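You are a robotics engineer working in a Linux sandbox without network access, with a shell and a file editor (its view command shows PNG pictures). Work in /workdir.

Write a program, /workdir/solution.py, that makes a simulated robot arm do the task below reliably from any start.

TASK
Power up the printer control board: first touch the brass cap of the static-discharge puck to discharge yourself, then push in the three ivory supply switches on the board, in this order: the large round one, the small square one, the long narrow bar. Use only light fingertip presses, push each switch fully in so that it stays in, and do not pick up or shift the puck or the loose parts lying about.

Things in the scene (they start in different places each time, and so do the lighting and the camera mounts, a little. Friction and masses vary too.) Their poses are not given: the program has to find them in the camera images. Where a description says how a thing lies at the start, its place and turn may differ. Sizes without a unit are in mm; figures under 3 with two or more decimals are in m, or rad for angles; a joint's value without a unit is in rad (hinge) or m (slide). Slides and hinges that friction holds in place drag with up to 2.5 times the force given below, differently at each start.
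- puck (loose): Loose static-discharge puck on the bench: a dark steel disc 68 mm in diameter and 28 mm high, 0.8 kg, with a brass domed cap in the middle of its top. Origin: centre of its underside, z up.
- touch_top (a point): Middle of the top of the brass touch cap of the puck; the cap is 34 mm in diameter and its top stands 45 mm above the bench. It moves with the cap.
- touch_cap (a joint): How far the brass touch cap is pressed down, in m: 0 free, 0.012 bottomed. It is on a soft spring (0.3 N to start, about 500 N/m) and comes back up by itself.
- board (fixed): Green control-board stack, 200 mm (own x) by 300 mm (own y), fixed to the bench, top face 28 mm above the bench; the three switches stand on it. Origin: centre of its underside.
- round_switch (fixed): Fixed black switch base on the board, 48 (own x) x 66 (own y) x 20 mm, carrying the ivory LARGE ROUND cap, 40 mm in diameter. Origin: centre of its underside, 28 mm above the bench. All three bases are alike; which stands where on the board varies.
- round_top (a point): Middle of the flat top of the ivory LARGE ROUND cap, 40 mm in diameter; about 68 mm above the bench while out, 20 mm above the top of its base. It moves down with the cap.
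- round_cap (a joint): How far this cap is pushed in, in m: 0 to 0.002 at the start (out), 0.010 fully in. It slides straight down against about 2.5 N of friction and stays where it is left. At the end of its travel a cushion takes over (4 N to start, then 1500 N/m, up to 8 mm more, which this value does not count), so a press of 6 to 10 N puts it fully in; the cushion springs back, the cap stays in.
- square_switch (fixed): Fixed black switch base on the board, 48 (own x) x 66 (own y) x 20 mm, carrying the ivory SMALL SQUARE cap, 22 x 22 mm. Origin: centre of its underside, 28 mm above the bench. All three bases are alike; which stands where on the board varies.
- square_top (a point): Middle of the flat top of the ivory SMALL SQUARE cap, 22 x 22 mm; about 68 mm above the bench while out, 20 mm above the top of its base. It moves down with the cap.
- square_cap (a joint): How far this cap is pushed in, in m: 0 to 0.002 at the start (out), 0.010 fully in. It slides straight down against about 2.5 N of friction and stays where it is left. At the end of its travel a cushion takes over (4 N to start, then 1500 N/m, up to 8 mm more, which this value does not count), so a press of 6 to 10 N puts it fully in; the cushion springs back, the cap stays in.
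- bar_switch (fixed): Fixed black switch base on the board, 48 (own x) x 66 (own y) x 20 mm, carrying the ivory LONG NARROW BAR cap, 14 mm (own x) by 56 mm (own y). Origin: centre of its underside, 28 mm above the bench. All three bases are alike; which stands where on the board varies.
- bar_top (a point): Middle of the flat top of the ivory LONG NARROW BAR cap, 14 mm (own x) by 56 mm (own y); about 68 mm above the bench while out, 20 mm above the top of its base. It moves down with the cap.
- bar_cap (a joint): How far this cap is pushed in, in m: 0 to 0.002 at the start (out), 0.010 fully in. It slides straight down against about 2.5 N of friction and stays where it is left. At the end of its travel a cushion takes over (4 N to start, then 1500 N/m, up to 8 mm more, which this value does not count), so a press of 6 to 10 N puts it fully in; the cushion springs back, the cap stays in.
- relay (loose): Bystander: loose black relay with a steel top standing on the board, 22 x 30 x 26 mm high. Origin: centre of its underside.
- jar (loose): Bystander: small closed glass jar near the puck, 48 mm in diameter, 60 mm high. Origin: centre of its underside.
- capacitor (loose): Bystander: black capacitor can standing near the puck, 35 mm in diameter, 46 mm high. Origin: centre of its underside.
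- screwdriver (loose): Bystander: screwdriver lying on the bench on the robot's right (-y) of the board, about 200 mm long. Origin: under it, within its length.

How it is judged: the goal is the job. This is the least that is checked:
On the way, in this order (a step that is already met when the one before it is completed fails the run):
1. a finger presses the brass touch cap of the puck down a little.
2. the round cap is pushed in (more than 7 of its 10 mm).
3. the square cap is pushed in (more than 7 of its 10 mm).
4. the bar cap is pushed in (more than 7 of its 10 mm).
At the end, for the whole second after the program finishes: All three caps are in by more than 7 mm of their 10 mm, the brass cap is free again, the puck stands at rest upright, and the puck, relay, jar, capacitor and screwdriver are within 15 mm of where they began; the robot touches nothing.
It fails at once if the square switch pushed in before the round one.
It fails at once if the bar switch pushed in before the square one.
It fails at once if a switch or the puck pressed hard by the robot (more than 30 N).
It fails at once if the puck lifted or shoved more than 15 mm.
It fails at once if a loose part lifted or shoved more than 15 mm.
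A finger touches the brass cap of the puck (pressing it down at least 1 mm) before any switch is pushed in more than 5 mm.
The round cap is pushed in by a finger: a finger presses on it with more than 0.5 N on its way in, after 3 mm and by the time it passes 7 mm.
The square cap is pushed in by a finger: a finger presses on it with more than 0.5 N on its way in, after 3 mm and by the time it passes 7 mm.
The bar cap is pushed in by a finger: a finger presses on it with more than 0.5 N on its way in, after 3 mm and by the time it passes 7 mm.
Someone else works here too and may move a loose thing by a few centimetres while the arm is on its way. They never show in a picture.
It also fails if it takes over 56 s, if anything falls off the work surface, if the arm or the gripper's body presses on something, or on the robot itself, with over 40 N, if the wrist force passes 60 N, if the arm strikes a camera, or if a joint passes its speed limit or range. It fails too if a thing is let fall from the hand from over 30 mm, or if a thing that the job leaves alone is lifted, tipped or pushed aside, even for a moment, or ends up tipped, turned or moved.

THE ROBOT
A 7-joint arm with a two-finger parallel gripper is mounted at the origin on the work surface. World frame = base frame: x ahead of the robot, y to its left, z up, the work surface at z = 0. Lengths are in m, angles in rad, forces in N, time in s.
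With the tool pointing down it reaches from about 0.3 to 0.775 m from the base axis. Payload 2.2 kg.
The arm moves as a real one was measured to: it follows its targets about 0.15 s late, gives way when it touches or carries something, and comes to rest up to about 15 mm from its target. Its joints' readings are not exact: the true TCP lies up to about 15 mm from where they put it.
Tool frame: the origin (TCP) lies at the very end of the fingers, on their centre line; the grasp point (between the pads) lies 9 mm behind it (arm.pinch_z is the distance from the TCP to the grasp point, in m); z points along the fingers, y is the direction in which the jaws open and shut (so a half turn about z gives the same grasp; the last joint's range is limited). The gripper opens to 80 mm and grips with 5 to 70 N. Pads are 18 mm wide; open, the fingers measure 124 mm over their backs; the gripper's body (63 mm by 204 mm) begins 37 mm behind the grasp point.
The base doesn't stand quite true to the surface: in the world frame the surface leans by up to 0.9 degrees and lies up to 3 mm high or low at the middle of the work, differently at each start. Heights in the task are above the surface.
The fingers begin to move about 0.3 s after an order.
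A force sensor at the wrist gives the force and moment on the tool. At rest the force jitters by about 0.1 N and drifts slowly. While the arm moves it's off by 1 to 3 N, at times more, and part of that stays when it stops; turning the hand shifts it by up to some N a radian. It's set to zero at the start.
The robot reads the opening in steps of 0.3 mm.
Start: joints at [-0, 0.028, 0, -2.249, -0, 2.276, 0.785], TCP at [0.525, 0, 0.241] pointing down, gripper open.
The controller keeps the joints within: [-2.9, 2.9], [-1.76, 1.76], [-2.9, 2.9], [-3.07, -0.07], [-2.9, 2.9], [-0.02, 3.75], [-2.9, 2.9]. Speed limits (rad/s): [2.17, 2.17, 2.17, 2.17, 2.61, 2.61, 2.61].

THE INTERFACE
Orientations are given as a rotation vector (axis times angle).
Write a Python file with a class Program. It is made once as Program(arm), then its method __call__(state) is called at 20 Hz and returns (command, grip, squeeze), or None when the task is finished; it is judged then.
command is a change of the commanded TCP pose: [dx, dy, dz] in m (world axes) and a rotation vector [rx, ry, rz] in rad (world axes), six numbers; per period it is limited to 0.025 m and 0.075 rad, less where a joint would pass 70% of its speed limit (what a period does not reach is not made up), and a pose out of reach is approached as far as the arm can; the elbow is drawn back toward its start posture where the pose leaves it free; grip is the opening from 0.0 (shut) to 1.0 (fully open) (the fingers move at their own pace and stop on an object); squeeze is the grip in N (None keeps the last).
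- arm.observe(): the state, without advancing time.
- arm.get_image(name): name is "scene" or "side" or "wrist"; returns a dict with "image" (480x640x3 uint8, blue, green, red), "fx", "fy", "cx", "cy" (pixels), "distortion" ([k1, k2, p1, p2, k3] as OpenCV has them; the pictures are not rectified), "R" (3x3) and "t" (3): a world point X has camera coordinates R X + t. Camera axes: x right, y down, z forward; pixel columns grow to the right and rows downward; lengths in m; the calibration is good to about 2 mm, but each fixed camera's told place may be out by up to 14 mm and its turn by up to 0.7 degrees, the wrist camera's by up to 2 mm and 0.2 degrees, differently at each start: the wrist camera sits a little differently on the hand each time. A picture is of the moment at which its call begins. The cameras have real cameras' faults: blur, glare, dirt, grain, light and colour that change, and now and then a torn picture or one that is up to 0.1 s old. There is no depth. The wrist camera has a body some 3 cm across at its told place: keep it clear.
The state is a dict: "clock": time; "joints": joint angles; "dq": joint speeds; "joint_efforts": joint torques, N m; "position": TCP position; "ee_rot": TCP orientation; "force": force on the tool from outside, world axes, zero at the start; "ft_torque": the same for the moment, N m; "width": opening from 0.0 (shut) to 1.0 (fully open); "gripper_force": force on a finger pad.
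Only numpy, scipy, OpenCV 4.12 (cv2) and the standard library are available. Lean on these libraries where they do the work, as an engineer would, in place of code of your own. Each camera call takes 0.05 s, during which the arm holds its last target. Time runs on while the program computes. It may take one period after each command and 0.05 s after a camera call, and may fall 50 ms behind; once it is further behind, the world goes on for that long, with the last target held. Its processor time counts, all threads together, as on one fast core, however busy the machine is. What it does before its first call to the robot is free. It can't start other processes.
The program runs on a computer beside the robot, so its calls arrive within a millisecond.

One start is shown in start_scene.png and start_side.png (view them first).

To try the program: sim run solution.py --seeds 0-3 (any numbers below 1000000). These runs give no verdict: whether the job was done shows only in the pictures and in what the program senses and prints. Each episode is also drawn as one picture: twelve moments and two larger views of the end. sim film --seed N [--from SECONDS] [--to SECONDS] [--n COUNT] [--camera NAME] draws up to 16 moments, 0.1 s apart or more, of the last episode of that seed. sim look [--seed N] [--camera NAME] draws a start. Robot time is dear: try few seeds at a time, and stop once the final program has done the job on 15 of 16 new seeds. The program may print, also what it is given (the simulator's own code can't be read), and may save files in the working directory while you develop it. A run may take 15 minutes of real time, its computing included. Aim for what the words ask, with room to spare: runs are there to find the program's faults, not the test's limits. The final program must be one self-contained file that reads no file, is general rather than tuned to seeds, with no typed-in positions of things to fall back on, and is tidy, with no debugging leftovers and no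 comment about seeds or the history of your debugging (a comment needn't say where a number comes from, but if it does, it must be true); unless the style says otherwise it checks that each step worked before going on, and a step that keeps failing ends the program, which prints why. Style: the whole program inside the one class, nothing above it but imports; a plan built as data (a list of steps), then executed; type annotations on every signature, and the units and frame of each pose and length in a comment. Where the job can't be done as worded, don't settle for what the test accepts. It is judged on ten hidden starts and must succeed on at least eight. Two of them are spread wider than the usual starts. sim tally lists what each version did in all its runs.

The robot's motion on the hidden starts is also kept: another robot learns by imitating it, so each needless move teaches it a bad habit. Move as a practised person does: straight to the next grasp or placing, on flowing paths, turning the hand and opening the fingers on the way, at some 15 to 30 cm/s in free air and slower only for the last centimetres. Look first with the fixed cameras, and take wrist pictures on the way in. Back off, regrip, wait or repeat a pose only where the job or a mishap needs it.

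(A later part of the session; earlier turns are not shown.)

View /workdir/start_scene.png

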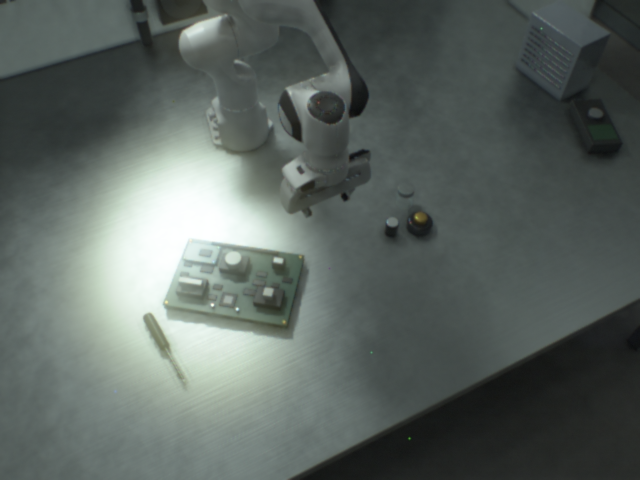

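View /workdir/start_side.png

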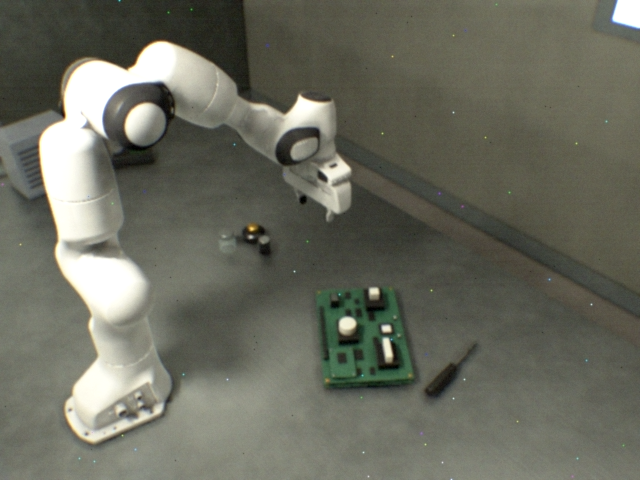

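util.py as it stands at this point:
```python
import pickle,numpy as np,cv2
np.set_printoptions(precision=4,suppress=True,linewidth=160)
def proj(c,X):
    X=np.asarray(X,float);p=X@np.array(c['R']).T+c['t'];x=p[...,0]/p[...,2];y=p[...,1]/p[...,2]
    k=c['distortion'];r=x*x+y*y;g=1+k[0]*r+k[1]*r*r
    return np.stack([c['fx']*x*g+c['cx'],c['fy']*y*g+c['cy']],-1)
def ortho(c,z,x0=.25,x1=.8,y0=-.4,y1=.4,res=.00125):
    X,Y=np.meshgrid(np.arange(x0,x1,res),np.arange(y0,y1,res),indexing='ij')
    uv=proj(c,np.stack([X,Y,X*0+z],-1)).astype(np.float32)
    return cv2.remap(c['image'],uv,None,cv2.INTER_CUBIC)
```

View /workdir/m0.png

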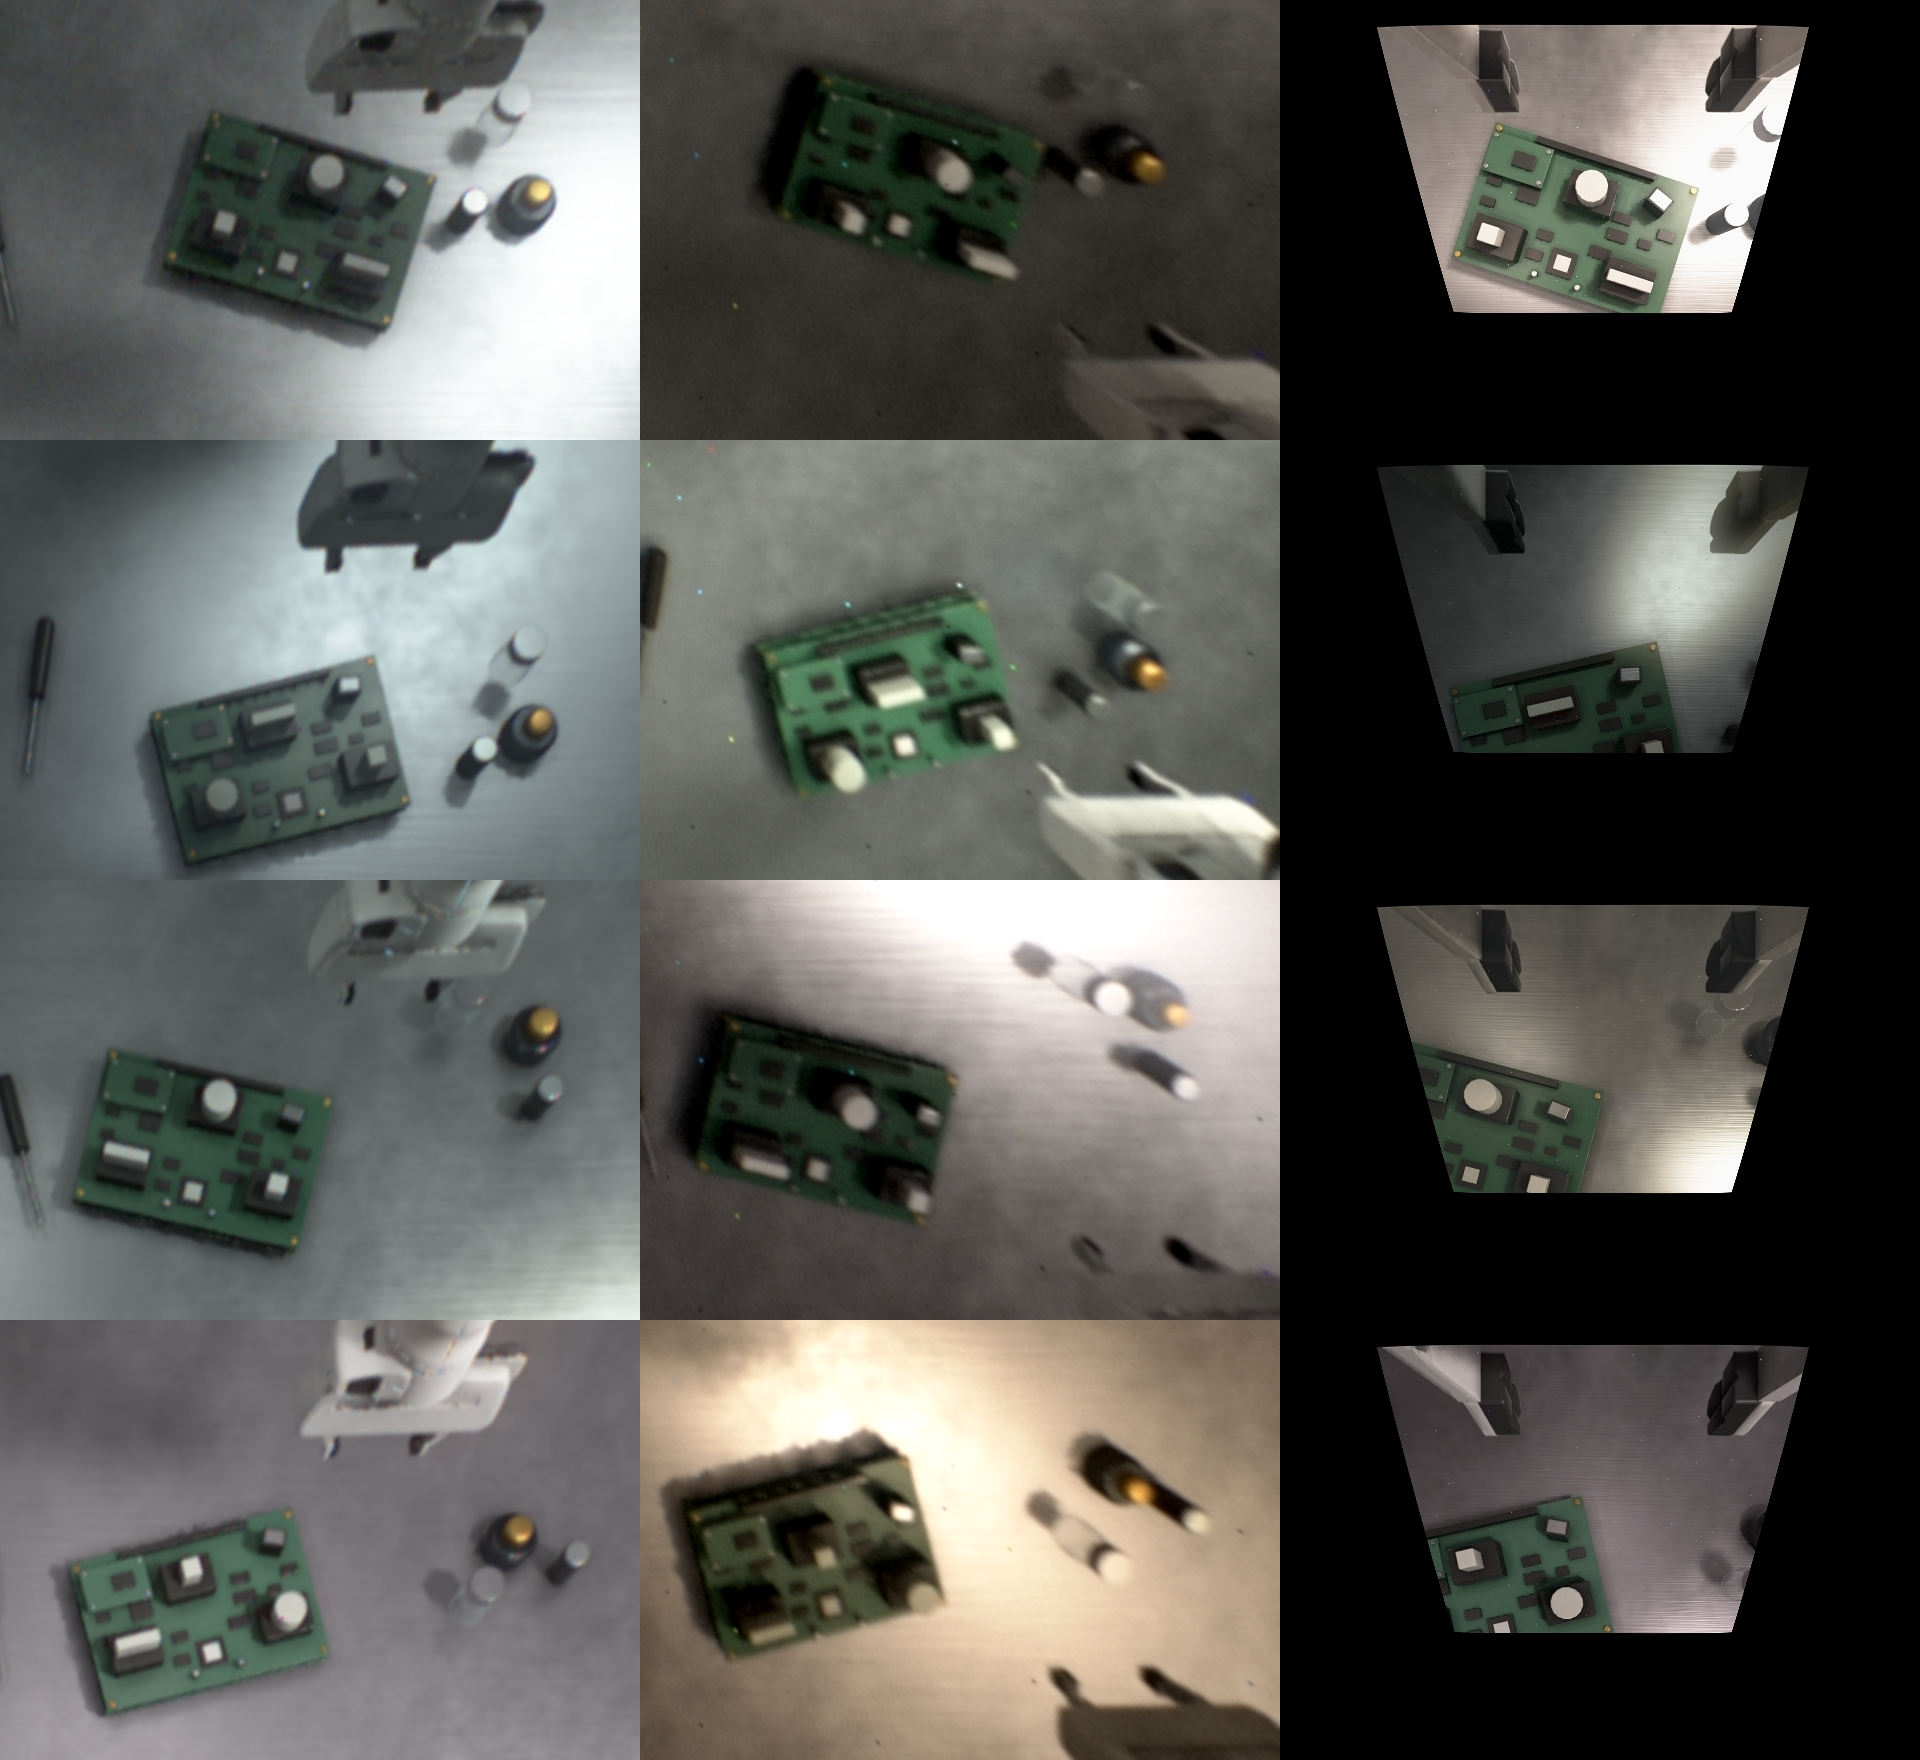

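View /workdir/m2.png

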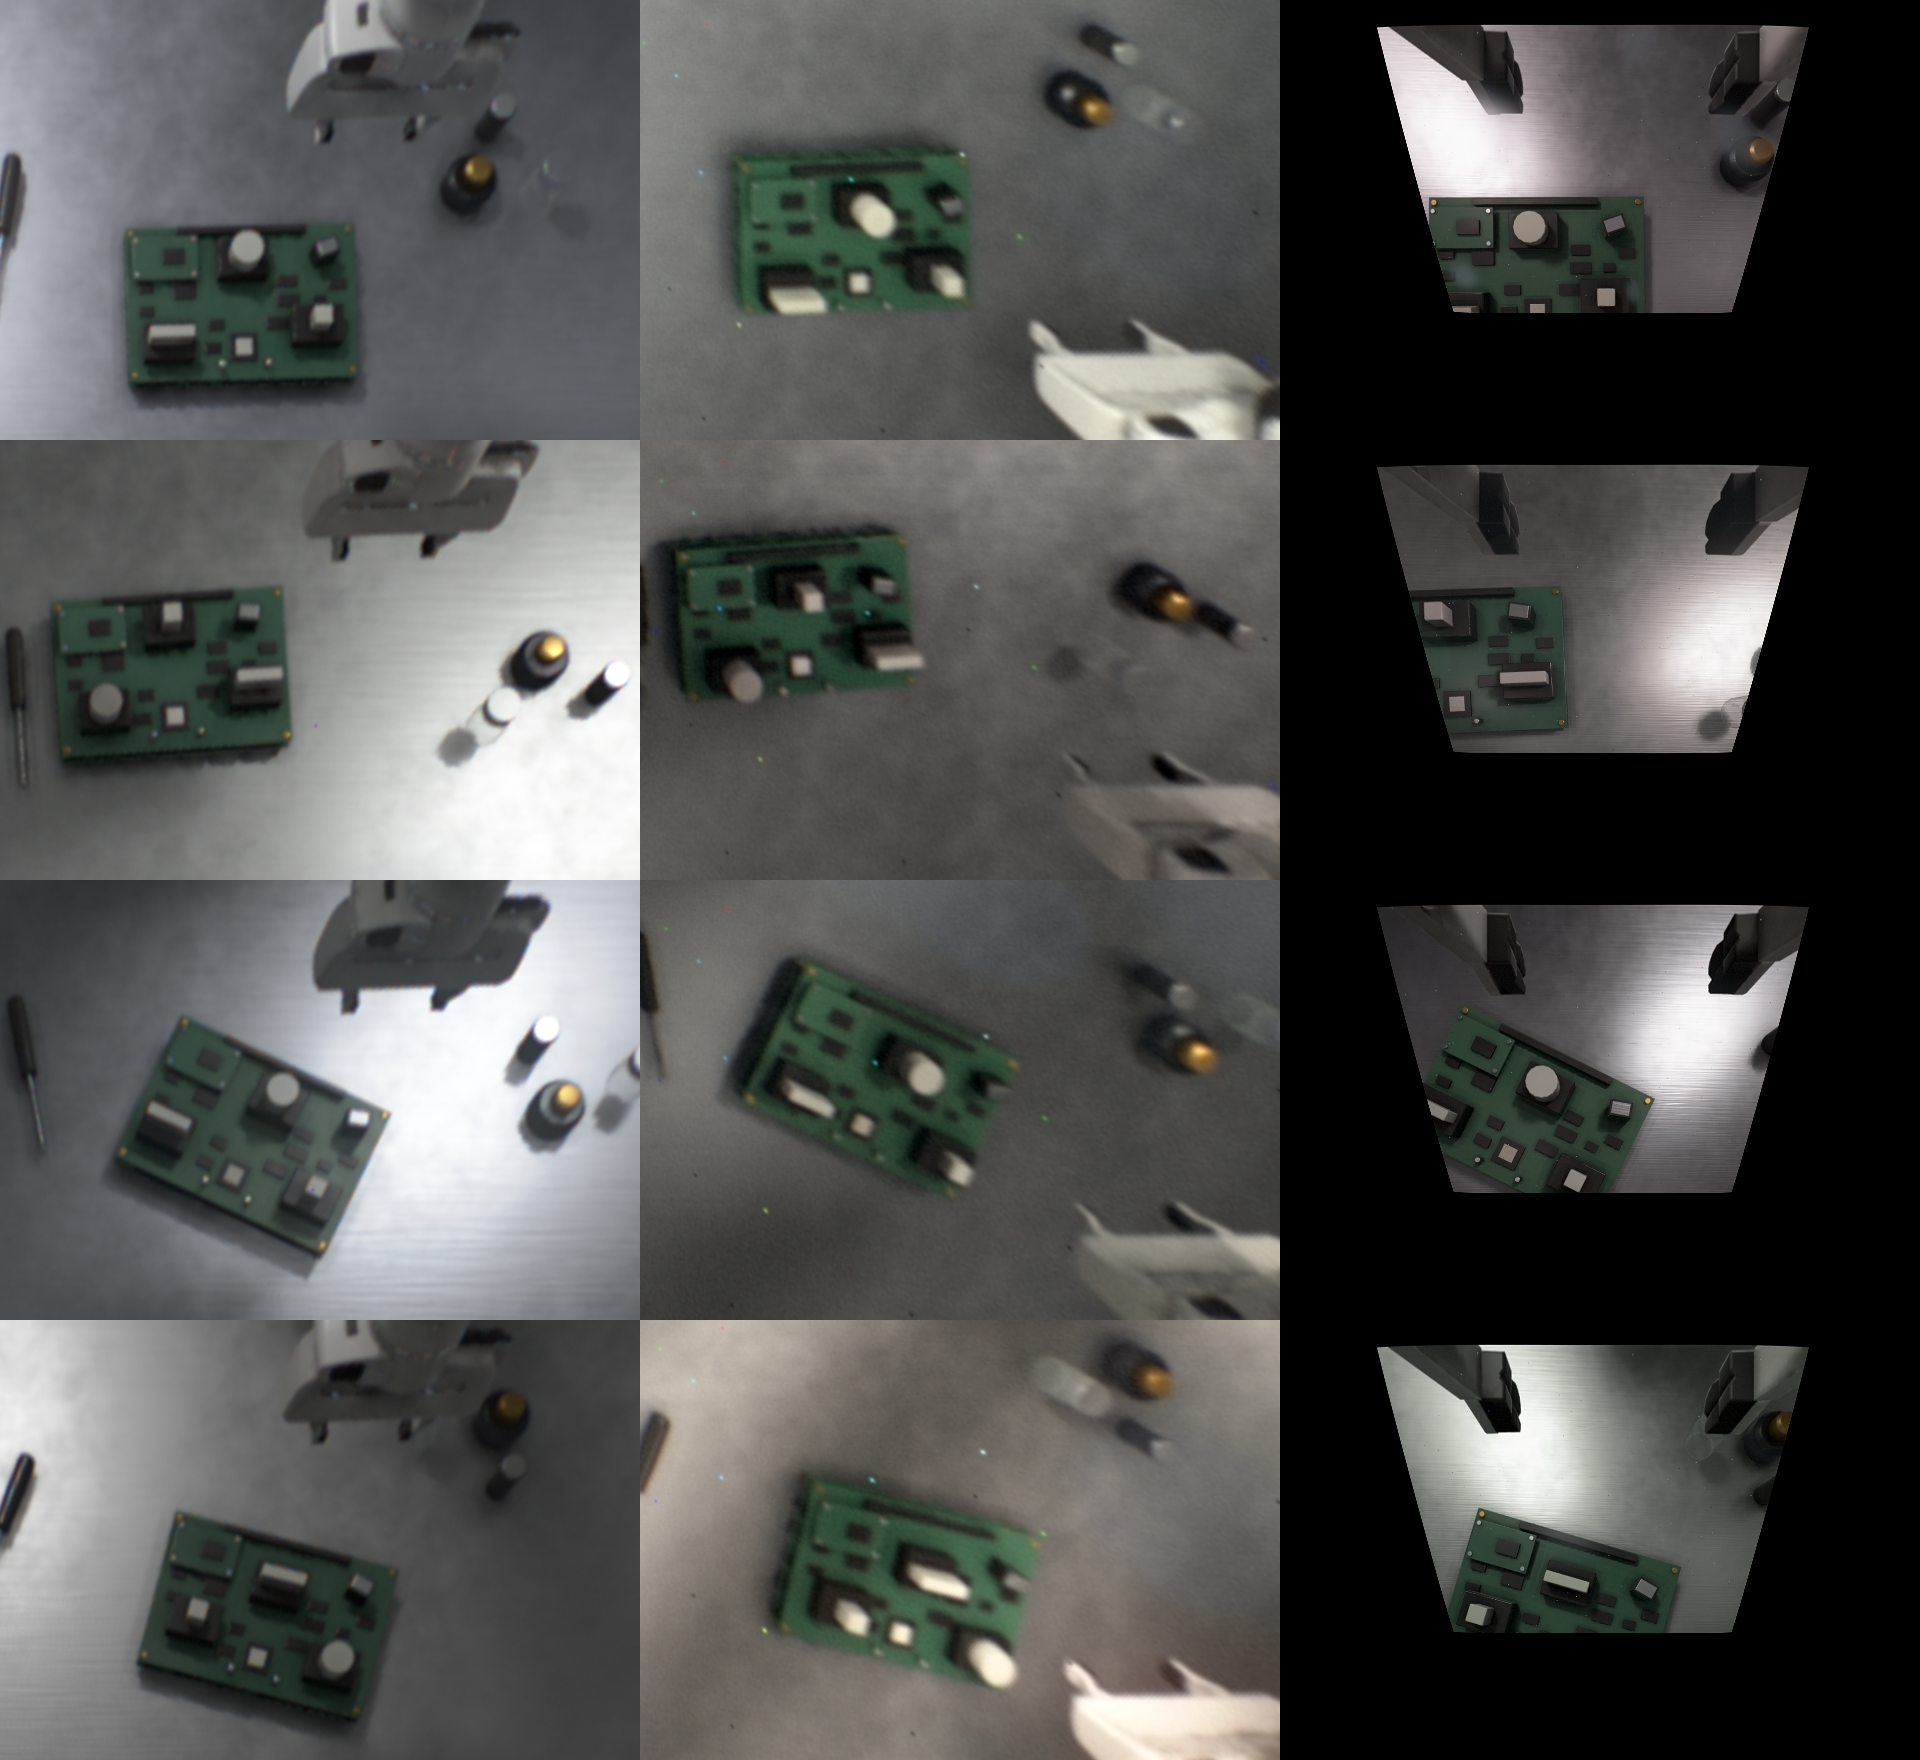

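```bash
cd /workdir; mkdir -p looks; cp start_scene.png looks/99_scene.png; cp start_side.png looks/99_side.png; time (for s in $(seq 100 159); do for c in scene side; do f=$(sim look --seed $s --camera $c | sed 's/picture: //'); mv $f looks/${s}_$c.png; done; done); ls looks | wc -l
cat > coarse.py <<'E'
import itertools, cv2, numpy as np
class P:
    CAPS={"round":None,"square":(0.022,0.022),"bar":(0.014,0.056)}
    @staticmethod
    def project(view,pts):
        p=pts@view["R"].T+view["t"]; xy=p[...,:2]/p[...,2:]
        r2=(xy*xy).sum(-1,keepdims=True); k=view["distortion"]
        return xy*(1+r2*(k[0]+r2*(k[1]+r2*k[4])))*(view["fx"],view["fy"])+(view["cx"],view["cy"])
    @staticmethod
    def turn(a): return np.array([[np.cos(a),-np.sin(a)],[np.sin(a),np.cos(a)]])
    def plan_view(self,view,centre,yaw,half,z,res):
        nx,ny=(int(round(h/res)) for h in half)
        g=np.mgrid[-nx:nx+1,-ny:ny+1].transpose(1,2,0)*res@self.turn(yaw).T+centre
        uv=self.project(view,np.dstack([g,np.full(g.shape[:2],z)])).astype(np.float32)
        return cv2.remap(view["image"],uv,None,cv2.INTER_LINEAR,borderMode=cv2.BORDER_REPLICATE).astype(np.float32),g
    @staticmethod
    def green(im):
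        l=np.log(im+8); g=l[...,1]-.5*(l[...,0]+l[...,2]); return g
    def find_board(self,view):
        res=.005
        im,g=self.plan_view(view,np.array([.55,0]),0,(.4,.55),.028,res)
        gr=self.green(im); gr-=np.median(gr); top=np.percentile(gr,97)
        gr=np.clip(gr/top,0,1)
        h,w=gr.shape; best=(-9,)
        for a in np.arange(-90,90,4.):
            M=cv2.getRotationMatrix2D((w/2,h/2),a,1); r=cv2.warpAffine(gr,M,(w,h))
            s=2*cv2.boxFilter(r,-1,(61,41),normalize=False)-cv2.boxFilter(r,-1,(71,51),normalize=False)
            _,v,_,loc=cv2.minMaxLoc(s)
            if v>best[0]: best=(v,a,cv2.invertAffineTransform(M)@(*loc,1))
        v,a,(c,r)=best
        cen=g[0,0]+np.array([r,c])*res; yaw=-np.radians(a); conf=v/61/41
        best=(-9e9,);res=.002
        for y in yaw+np.radians(np.arange(-4,4.1,1)):
            im,g=self.plan_view(view,cen,y,(.135,.185),.028,res)
            gr=self.green(im); gr=np.clip((gr-np.median(np.r_[gr[0],gr[-1],gr[:,0],gr[:,-1]]))/top,0,1)
            box=lambda d:cv2.boxFilter(gr,-1,(151+2*d,101+2*d),normalize=False)
            s=(2*box(0)-box(4)-box(-4))[55:-55,80:-80]
            _,v,_,loc=cv2.minMaxLoc(s)
            if v>best[0]: best=(v,g[55+loc[1],80+loc[0]],y)
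        return best[1],best[2],conf
    @staticmethod
    def outline(size):
        if size is None or len(size)==1:
            a=np.linspace(0,2*np.pi,24,endpoint=False); return (.02 if size is None else size[0]/2)*np.c_[np.cos(a),np.sin(a)]
        return np.array([[1,1],[-1,1],[-1,-1],[1,-1]])*np.array(size)/2
    def switch_maps(self,view,cen,yaw):
        res=.002;n=40
        im,g=self.plan_view(view,cen,yaw,(.1+n*res,.15+n*res),.068,res)
        eye=-view["R"].T@view["t"]
        lean=self.turn(-yaw)@(eye[:2]-cen)/(eye[2]-.068)
        def paint(o,d0,d1):
            pts=np.vstack([o+lean*d0,o+lean*d1])/res+n
            m=np.zeros((2*n+1,)*2,np.uint8)
            cv2.fillConvexPoly(m,cv2.convexHull(np.round(pts[:,::-1]*16).astype(np.int32)),255,cv2.LINE_8,4)
            return m.astype(np.float32)/255
        base=paint(self.outline((.046,.064)),.02,.04)
        gray=np.sqrt(im.mean(2)); gr=self.green(im)
        lo,hi=np.percentile(gr[n:-n,n:-n],[10,80]); gr=np.clip((gr-lo)/(hi-lo),0,1).astype(np.float32)
        out={}
        for k,size in self.CAPS.items():
            o=self.outline(size); o=o-np.sign(o)*.0005
            top=paint(o,0,0); body=paint(o,0,.019)
            t=cv2.GaussianBlur(.5*top+.5*body,(0,0),1.2)
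            mask=np.maximum(base,cv2.dilate(body,np.ones((7,7))))
            ncc=cv2.matchTemplate(gray,t,cv2.TM_CCOEFF_NORMED,mask=mask)
            sil=np.maximum(base,body)
            out[k]=np.nan_to_num(ncc)-.7*cv2.matchTemplate(gr,sil/sil.sum(),cv2.TM_CCORR)
        return out,im,g[n:-n,n:-n]
    def find_switches(self,views):
        maps=[];dbg=[];yaw0=None
        for v in views:
            cen,yaw,conf=self.find_board(v)
            if yaw0 is None: yaw0=yaw
            yaw+=np.pi*np.round((yaw0-yaw)/np.pi)
            m,im,g=self.switch_maps(v,cen,yaw); maps.append(m); dbg.append((im,conf,cen,yaw))
        cands={}
        for k in self.CAPS:
            s=np.mean([cv2.GaussianBlur(cv2.dilate(m[k],np.ones((5,5))),(0,0),1) for m in maps],0); cands[k]=[]
            for _ in range(5):
                _,v,_,loc=cv2.minMaxLoc(s); cands[k].append((v,np.array(loc))); cv2.circle(s,loc,20,-9,-1)
        opts=[]
        for c in itertools.product(*cands.values()):
            if all(np.linalg.norm(a[1]-b[1])>25 for a,b in itertools.combinations(c,2)): opts.append((sum(a[0] for a in c),c))
        opts.sort(key=lambda o:-o[0])
        return opts[0][1],opts[0][0]-opts[1][0],dbg,g
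    def find_brass(self,view):
        res=.003
        im,g=self.plan_view(view,np.array([.55,0]),0,(.35,.55),.04,res)
        l=np.log(im+15); y=l[...,2]-l[...,0]
        y=cv2.medianBlur(y,3)
        disc=lambda r:cv2.getStructuringElement(cv2.MORPH_ELLIPSE,(r,r))
        s=cv2.GaussianBlur(y,(0,0),2.5)
        s=s-cv2.medianBlur(np.clip(y*100+128,0,255).astype(np.uint8),25).astype(np.float32)/100+1.28
        _,v,_,loc=cv2.minMaxLoc(s); cv2.circle(s,loc,12,-9,-1)
        return g[loc[1],loc[0]],v,s.max()
E
cat > tc.py <<'E'
from util import *; from coarse import P; import time,glob
p=P(); D=[pickle.load(open(f'data/s{s}.pkl','rb')) for s in range(12)]
sets=[(s,[c for n,c in D[s]['ims'][:2]]) for s in range(12)]
for s in range(99,160):
    sets.append((s,[dict(D[2]['ims'][i][1],image=cv2.imread(f'looks/{s}_{n}.png')) for i,n in enumerate(('scene','side'))]))
tiles=[]
for s,vs in sets:
    t=time.process_time(); c,m,dbg,g=p.find_switches(vs); b=[p.find_brass(v) for v in vs]; t=time.process_time()-t
    print(s,'%.2fs'%t,np.round([a[0] for a in c],2),'margin %.2f'%m,'board',np.round([d[1] for d in dbg],2),dbg[0][2],'%.2f'%dbg[0][3],'brass',*['%s %.2f %.2f'%x for x in b])
    ims=[]
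    for d in dbg:
        im=np.clip(d[0]*(90/d[0].mean()),0,255).astype(np.uint8)
        for a,col in zip(c,[(0,0,255),(255,0,0),(0,255,255)]): cv2.circle(im,tuple(int(x)+40 for x in a[1]),3,col,-1)
        ims.append(im[25:-25,25:-25].copy())
    cv2.putText(ims[0],str(s),(0,14),0,.5,(255,255,0)); tiles.append(np.hstack(ims))
while len(tiles)%5: tiles.append(tiles[0]*0)
cv2.imwrite('m0.png',np.vstack([np.hstack(tiles[i:i+5]) for i in range(0,len(tiles),5)]))
E
python3 tc.py
```

View /workdir/m0.png

```text
122
0 0.24s [0.72 0.67 0.73] margin 0.30 board [0.61 0.65] [ 0.503  -0.0157] -0.30 brass [0.472 0.285] 0.41 0.11 [0.472 0.255] 0.80 0.35
1 0.19s [0.59 0.5  0.53] margin 0.18 board [0.61 0.69] [ 0.6271 -0.0382] 0.24 brass [0.586 0.291] 0.58 0.09 [0.565 0.264] 0.69 0.21
2 0.16s [0.75 0.64 0.71] margin 0.29 board [0.66 0.64] [ 0.568 -0.14 ] -0.23 brass [0.409 0.294] 0.66 0.15 [ 0.448 -0.27 ] 0.29 0.28
3 0.16s [0.45 0.46 0.56] margin 0.19 board [0.69 0.67] [ 0.5932 -0.1424] 0.26 brass [0.496 0.264] 0.63 0.12 [0.49  0.273] 0.67 0.64
4 0.16s [0.67 0.57 0.56] margin 0.21 board [0.68 0.71] [ 0.5181 -0.1243] 0.09 brass [0.445 0.219] 0.66 0.10 [0.454 0.198] 0.69 0.45
5 0.16s [0.51 0.45 0.36] margin 0.02 board [0.69 0.67] [0.5129 0.0056] 0.03 brass [0.424 0.303] 0.58 0.15 [0.424 0.321] 0.69 0.29
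6 0.16s [0.6  0.61 0.52] margin 0.23 board [0.68 0.68] [ 0.4419 -0.1713] 0.00 brass [0.511 0.393] 0.59 0.08 [0.532 0.414] 0.77 0.39
7 0.17s [0.62 0.58 0.58] margin 0.16 board [0.62 0.62] [ 0.5433 -0.029 ] 0.16 brass [0.466 0.351] 0.49 0.10 [0.463 0.336] 0.78 0.32
8 0.16s [0.67 0.64 0.59] margin 0.26 board [0.67 0.69] [ 0.6082 -0.0881] 0.03 brass [0.442 0.21 ] 0.68 0.16 [0.4   0.195] 0.70 0.23
9 0.15s [0.63 0.62 0.67] margin 0.24 board [0.65 0.67] [ 0.5188 -0.1795] 0.09 brass [0.493 0.3  ] 0.53 0.16 [0.472 0.294] 0.72 0.24
10 0.15s [0.68 0.6  0.7 ] margin 0.23 board [0.65 0.69] [ 0.5455 -0.077 ] -0.44 brass [0.502 0.324] 0.53 0.13 [0.49  0.333] 0.66 0.23
11 0.16s [0.69 0.57 0.63] margin 0.18 board [0.66 0.66] [ 0.6024 -0.0558] -0.24 brass [0.337 0.252] 0.61 0.18 [0.34  0.273] 0.61 0.21
99 0.16s [0.17 0.29 0.11] margin 0.01 board [0.55 0.67] [ 0.5433 -0.2443] -0.63 brass [0.565 0.249] 0.60 0.14 [0.514 0.243] 0.67 0.32
100 0.17s [0.6  0.41 0.45] margin 0.14 board [0.59 0.68] [0.4936 0.0096] 0.09 brass [0.67  0.246] 0.52 0.08 [0.64  0.222] 0.72 0.47
101 0.15s [0.64 0.58 0.58] margin 0.25 board [0.65 0.64] [ 0.6062 -0.0941] 0.42 brass [0.409 0.273] 0.64 0.13 [0.364 0.306] 0.69 0.20
102 0.16s [0.66 0.48 0.36] margin 0.03 board [0.66 0.62] [ 0.6203 -0.1324] 0.00 brass [0.496 0.159] 0.65 0.13 [0.535 0.18 ] 0.57 0.14
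103 0.16s [0.53 0.48 0.59] margin 0.15 board [0.62 0.68] [ 0.574  -0.1775] -0.16 brass [0.493 0.282] 0.60 0.09 [0.484 0.255] 0.69 0.67
104 0.15s [0.64 0.54 0.52] margin 0.21 board [0.66 0.64] [ 0.5241 -0.0407] -0.17 brass [0.523 0.249] 0.65 0.16 [0.559 0.237] 0.64 0.22
105 0.17s [0.61 0.39 0.67] margin 0.11 board [0.64 0.59] [ 0.4879 -0.0823] 0.02 brass [0.583 0.357] 0.61 0.11 [0.604 0.348] 0.55 0.30
106 0.16s [0.63 0.59 0.6 ] margin 0.27 board [0.67 0.67] [ 0.5688 -0.1096] -0.14 brass [0.595 0.195] 0.64 0.12 [0.61  0.201] 0.80 0.19
107 0.15s [0.66 0.59 0.61] margin 0.19 board [0.61 0.64] [ 0.4846 -0.0527] 0.19 brass [0.52  0.234] 0.66 0.08 [0.562 0.207] 0.78 0.36
108 0.16s [0.63 0.56 0.57] margin 0.17 board [0.67 0.65] [ 0.6553 -0.0334] -0.21 brass [0.388 0.384] 0.62 0.12 [0.388 0.366] 0.83 0.35
109 0.16s [0.63 0.58 0.47] margin 0.15 board [0.64 0.64] [ 0.6313 -0.0846] 0.17 brass [0.478 0.231] 0.67 0.17 [0.502 0.216] 0.77 0.23
110 0.25s [0.68 0.6  0.54] margin 0.24 board [0.63 0.63] [ 0.6198 -0.175 ] -0.09 brass [0.496 0.288] 0.61 0.12 [0.508 0.297] 0.82 0.39
111 0.23s [0.65 0.59 0.58] margin 0.27 board [0.67 0.71] [ 0.5312 -0.1885] -0.28 brass [0.628 0.192] 0.66 0.14 [0.616 0.171] 0.72 0.48
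112 0.16s [0.64 0.44 0.56] margin 0.24 board [0.64 0.65] [ 0.5708 -0.0926] -0.17 brass [0.46  0.342] 0.55 0.11 [0.49  0.339] 0.87 0.25
113 0.15s [0.64 0.57 0.67] margin 0.27 board [0.62 0.68] [ 0.6001 -0.1298] 0.10 brass [0.451 0.237] 0.63 0.12 [0.412 0.213] 0.75 0.35
114 0.16s [0.76 0.61 0.65] margin 0.28 board [0.66 0.62] [ 0.5448 -0.2328] -0.05 brass [0.517 0.228] 0.40 0.14 [0.553 0.228] 0.37 0.20
115 0.17s [0.57 0.54 0.58] margin 0.20 board [0.67 0.64] [ 0.5612 -0.1478] 0.17 brass [0.625 0.372] 0.65 0.14 [0.619 0.375] 0.69 0.27
116 0.16s [0.48 0.43 0.5 ] margin 0.04 board [0.66 0.64] [ 0.6303 -0.0738] -0.02 brass [0.505 0.318] 0.57 0.12 [0.517 0.309] 0.77 0.59
117 0.16s [0.48 0.51 0.46] margin 0.14 board [0.66 0.64] [ 0.656  -0.0631] 0.21 brass [0.457 0.249] 0.67 0.19 [0.46 0.24] 0.86 0.31
118 0.17s [0.56 0.47 0.42] margin 0.17 board [0.66 0.65] [ 0.5233 -0.0022] 0.23 brass [0.556 0.318] 0.19 0.10 [0.577 0.288] 0.77 0.34
119 0.15s [0.67 0.58 0.67] margin 0.26 board [0.65 0.72] [0.487  0.0178] -0.42 brass [0.361 0.429] 0.52 0.13 [0.379 0.369] 0.65 0.19
120 0.15s [0.56 0.48 0.43] margin 0.13 board [0.66 0.63] [ 0.4811 -0.1176] 0.03 brass [0.448 0.414] 0.65 0.13 [0.493 0.42 ] 0.67 0.28
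121 0.15s [0.55 0.52 0.55] margin 0.18 board [0.65 0.61] [ 0.5658 -0.159 ] -0.30 brass [0.568 0.402] 0.58 0.12 [0.529 0.381] 0.81 0.42
122 0.15s [0.61 0.56 0.6 ] margin 0.22 board [0.58 0.56] [ 0.558  -0.1973] -0.05 brass [0.376 0.378] 0.54 0.08 [0.361 0.333] 0.86 0.37
123 0.16s [0.38 0.27 0.3 ] margin 0.13 board [0.61 0.47] [ 0.5047 -0.2034] -0.63 brass [0.427 0.234] 0.46 0.14 [0.457 0.273] 0.61 0.10
124 0.16s [0.63 0.59 0.54] margin 0.25 board [0.67 0.7 ] [ 0.4933 -0.0371] 0.02 brass [0.349 0.312] 0.59 0.17 [0.352 0.279] 0.70 0.22
125 0.15s [0.67 0.68 0.7 ] margin 0.24 board [0.67 0.61] [ 0.6313 -0.1898] -0.05 brass [0.385 0.24 ] 0.49 0.13 [0.394 0.243] 0.77 0.27
126 0.15s [0.72 0.68 0.66] margin 0.32 board [0.66 0.62] [ 0.521  -0.0594] 0.26 brass [0.544 0.402] 0.58 0.19 [0.583 0.381] 0.71 0.24
127 0.16s [0.76 0.65 0.71] margin 0.28 board [0.63 0.64] [ 0.5694 -0.187 ] 0.30 brass [0.478 0.339] 0.56 0.13 [0.442 0.306] 0.97 0.27
128 0.14s [0.66 0.57 0.64] margin 0.19 board [0.59 0.63] [ 0.5834 -0.0201] 0.19 brass [0.571 0.303] 0.38 0.10 [0.646 0.291] 0.68 0.22
129 0.14s [0.62 0.59 0.51] margin 0.20 board [0.68 0.68] [ 0.5391 -0.0832] 0.37 brass [0.499 0.285] 0.66 0.18 [0.502 0.321] 0.68 0.24
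130 0.15s [0.76 0.72 0.7 ] margin 0.33 board [0.62 0.64] [ 0.5679 -0.2135] -0.47 brass [0.55  0.192] 0.51 0.11 [0.532 0.15 ] 0.81 0.31
131 0.17s [0.73 0.6  0.65] margin 0.27 board [0.65 0.67] [ 0.5845 -0.1449] -0.47 brass [0.319 0.318] 0.66 0.10 [0.292 0.327] 0.69 0.29
132 0.16s [0.72 0.68 0.47] margin 0.26 board [0.63 0.61] [ 0.5519 -0.0256] 0.14 brass [0.541 0.447] 0.51 0.16 [0.559 0.357] 1.00 0.74
133 0.16s [0.65 0.45 0.55] margin 0.21 board [0.64 0.6 ] [0.5711 0.0344] -0.05 brass [0.526 0.339] 0.40 0.14 [0.559 0.327] 0.64 0.26
134 0.18s [0.75 0.67 0.7 ] margin 0.24 board [0.65 0.56] [ 0.6409 -0.1164] 0.09 brass [0.46  0.183] 0.61 0.13 [0.472 0.198] 0.56 0.18
135 0.16s [0.66 0.59 0.65] margin 0.23 board [0.65 0.65] [ 0.5498 -0.2463] -0.19 brass [0.58  0.135] 0.64 0.15 [0.58  0.111] 0.91 0.32
136 0.16s [0.69 0.57 0.53] margin 0.21 board [0.57 0.67] [ 0.4574 -0.1805] 0.05 brass [0.508 0.24 ] 0.56 0.10 [0.538 0.243] 0.64 0.21
137 0.16s [0.65 0.7  0.72] margin 0.24 board [0.67 0.59] [ 0.5443 -0.0258] 0.28 brass [0.448 0.195] 0.48 0.11 [0.481 0.207] 0.85 0.19
138 0.19s [0.69 0.53 0.57] margin 0.25 board [0.66 0.6 ] [ 0.5692 -0.1444] 0.35 brass [0.559 0.288] 0.47 0.13 [ 0.439 -0.381] 0.27 0.25
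139 0.19s [0.64 0.57 0.64] margin 0.25 board [0.66 0.64] [0.5574 0.0223] 0.00 brass [0.439 0.336] 0.69 0.11 [0.484 0.318] 0.85 0.25
140 0.17s [0.67 0.71 0.63] margin 0.20 board [0.67 0.63] [ 0.534  -0.0653] 0.09 brass [0.475 0.474] 0.67 0.14 [0.505 0.453] 0.51 0.20
141 0.17s [0.73 0.64 0.67] margin 0.24 board [0.66 0.68] [ 0.5303 -0.0322] -0.35 brass [0.541 0.222] 0.54 0.14 [0.568 0.231] 0.91 0.24
142 0.21s [0.77 0.74 0.73] margin 0.28 board [0.61 0.61] [ 0.4933 -0.1568] 0.42 brass [0.538 0.114] 0.37 0.15 [0.52  0.096] 1.00 0.26
143 0.21s [0.7  0.66 0.7 ] margin 0.27 board [0.62 0.69] [0.4778 0.033 ] -0.14 brass [0.61  0.357] 0.46 0.13 [0.655 0.363] 0.59 0.16
144 0.20s [0.7  0.63 0.63] margin 0.24 board [0.61 0.64] [ 0.6232 -0.095 ] -0.09 brass [0.502 0.153] 0.51 0.13 [0.496 0.168] 0.82 0.30
145 0.20s [0.58 0.39 0.47] margin 0.12 board [0.6  0.64] [ 0.5511 -0.1019] 0.19 brass [0.403 0.192] 0.58 0.13 [0.412 0.171] 0.59 0.18
146 0.20s [0.42 0.28 0.68] margin 0.06 board [0.63 0.62] [ 0.5048 -0.1454] -0.02 brass [0.403 0.24 ] 0.58 0.19 [0.436 0.222] 0.61 0.45
147 0.20s [0.68 0.51 0.64] margin 0.22 board [0.66 0.61] [ 0.6644 -0.1525] -0.07 brass [0.502 0.246] 0.61 0.15 [0.523 0.294] 0.49 0.19
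148 0.20s [0.64 0.56 0.62] margin 0.24 board [0.64 0.64] [ 0.5268 -0.0312] -0.02 brass [0.517 0.309] 0.68 0.16 [0.481 0.27 ] 0.66 0.32
149 0.20s [0.63 0.64 0.62] margin 0.22 board [0.67 0.69] [ 0.5123 -0.1696] 0.19 brass [0.412 0.303] 0.62 0.13 [0.361 0.237] 0.75 0.42
150 0.20s [0.65 0.54 0.64] margin 0.18 board [0.61 0.69] [ 0.5906 -0.1279] -0.28 brass [0.598 0.225] 0.54 0.09 [0.646 0.189] 0.77 0.51
151 0.20s [0.57 0.34 0.57] margin 0.14 board [0.67 0.63] [ 0.5362 -0.2177] -0.30 brass [0.604 0.174] 0.66 0.14 [0.64  0.171] 0.71 0.23
152 0.20s [0.68 0.66 0.65] margin 0.27 board [0.65 0.69] [ 0.5315 -0.2453] -0.26 brass [0.655 0.252] 0.62 0.13 [0.658 0.222] 0.84 0.38
153 0.16s [0.71 0.61 0.68] margin 0.25 board [0.62 0.65] [ 0.5273 -0.2091] 0.28 brass [0.406 0.3  ] 0.65 0.11 [0.37  0.291] 0.47 0.17
154 0.16s [0.75 0.68 0.71] margin 0.26 board [0.62 0.64] [ 0.4881 -0.0182] 0.23 brass [0.649 0.225] 0.49 0.16 [0.661 0.24 ] 0.39 0.17
155 0.15s [0.72 0.63 0.67] margin 0.32 board [0.67 0.63] [ 0.6731 -0.066 ] 0.30 brass [0.589 0.273] 0.65 0.15 [0.613 0.291] 0.86 0.27
156 0.15s [0.71 0.67 0.64] margin 0.30 board [0.66 0.68] [ 0.405  -0.1949] -0.02 brass [0.415 0.249] 0.51 0.13 [0.46  0.249] 0.72 0.20
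157 0.16s [0.71 0.63 0.61] margin 0.24 board [0.64 0.65] [ 0.5768 -0.1769] -0.42 brass [0.376 0.405] 0.50 0.21 [0.385 0.369] 0.78 0.28
158 0.16s [0.6  0.57 0.59] margin 0.24 board [0.67 0.71] [ 0.5466 -0.1026] -0.19 brass [0.454 0.321] 0.59 0.13 [0.478 0.315] 0.65 0.20
159 0.18s [0.67 0.53 0.59] margin 0.26 board [0.62 0.65] [ 0.5607 -0.1254] -0.40 brass [0.517 0.237] 0.61 0.18 [0.52  0.228] 0.77 0.22

real	3m21.038s
user	0m4.120s
sys	0m0.890s
```

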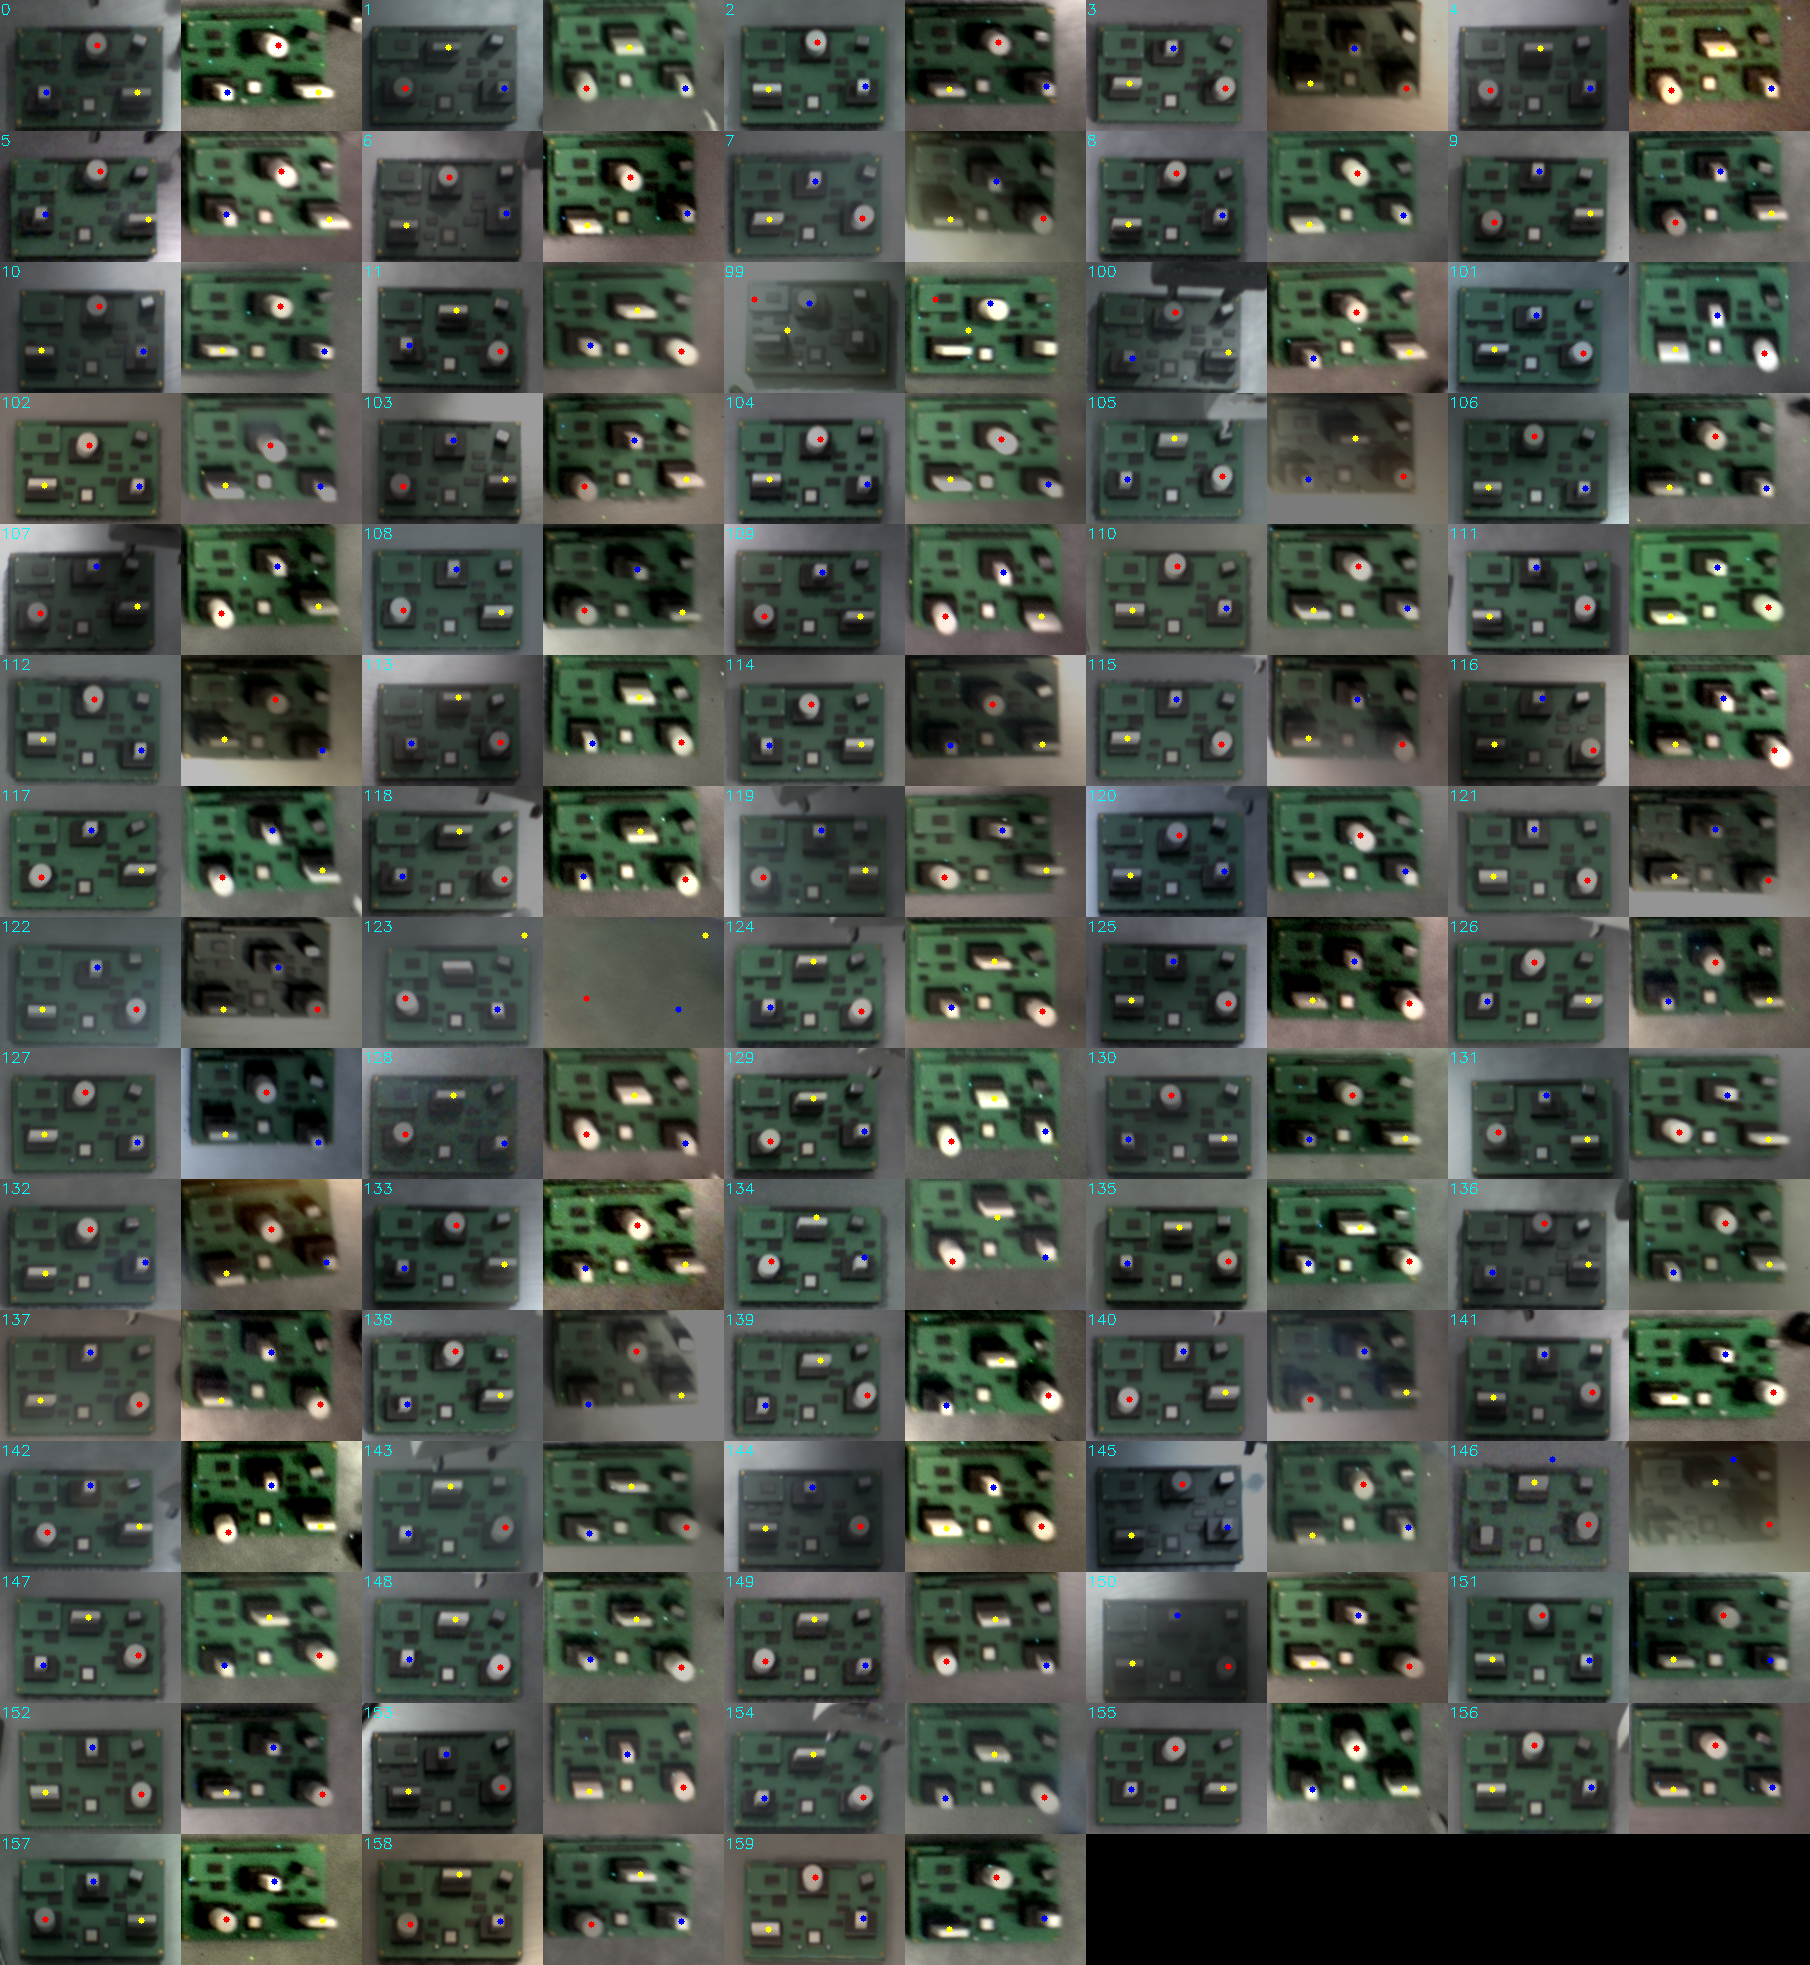

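```bash
cd /workdir; (cat coarse.py; cat <<'E'
import pickle
class Program(P):
    def __init__(self,arm): self.arm=arm; self.g=self.run(); self.log=[]; self.ims=[]
    def __call__(self,s):
        self.s=s
        return next(self.g,None)
    def go(self,goal,T,hold,pics=True):
        p0=self.cmd.copy(); t0=self.s['clock']; k=0
        while self.s['clock']-t0<T+hold:
            k+=1
            if pics and k%4==0:
                s=self.arm.observe(); self.ims.append((self.tag,s,self.arm.get_image('wrist')))
            u=min(1,(self.arm.observe()['clock']+.05-t0)/T); u=u*u*(3-2*u)
            d=np.clip(p0+(goal-p0)*u-self.cmd,-.02,.02); self.cmd+=d
            self.log.append((self.arm.observe(),self.cmd.copy()))
            yield np.r_[d,0,0,0],0.,20.
    def run(self):
        vs=[self.arm.get_image(n) for n in('scene','side')]
        c,m,dbg,g=self.find_switches(vs); b=self.find_brass(vs[0])[0]
        self.s=self.arm.observe(); self.cmd=self.s['position'].copy()
        T=[('brass',b,.085)]+[(k,g[a[1][1],a[1][0]],.098) for k,a in zip(self.CAPS,c)]
        for self.tag,xy,z in T:
            yield from self.go(np.r_[xy,.15],1.3,.2)
            yield from self.go(np.r_[xy,z],1.,.6)
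            yield from self.go(np.r_[xy,.13],.4,0,False)
        n='data/probe_%d.pkl'%vs[0]['image'].astype(np.int64).sum(); print(n)
        pickle.dump((self.log,self.ims,T,dbg[0][3]),open(n,'wb'))
E
) > probe.py; sim run probe.py --seeds 0-2
```

```text
seed 0: ran (15.65 s, 0.05 s of it while the program computed)
  peaks (forces smoothed over 0.04 s; joint_speed as a share of its limit): {'wrist_N': 2.48, 'joint_speed': 0.3}
  printed:
    data/probe_89708452.pkl
seed 1: ran (15.81 s, 0.16 s of it while the program computed)
  peaks (forces smoothed over 0.04 s; joint_speed as a share of its limit): {'wrist_N': 3.53, 'joint_speed': 0.3}
  printed:
    data/probe_73625748.pkl
seed 2: ran (15.85 s, 0.15 s of it while the program computed)
  peaks (forces smoothed over 0.04 s; joint_speed as a share of its limit): {'wrist_N': 3.53, 'joint_speed': 0.37}
  printed:
    data/probe_96767371.pkl
seed 0 drawn, picture: /workdir/pics/film_15_0.png
seed 1 drawn, picture: /workdir/pics/film_15_1.png
seed 2 drawn, picture: /workdir/pics/film_15_2.png
3 run
```

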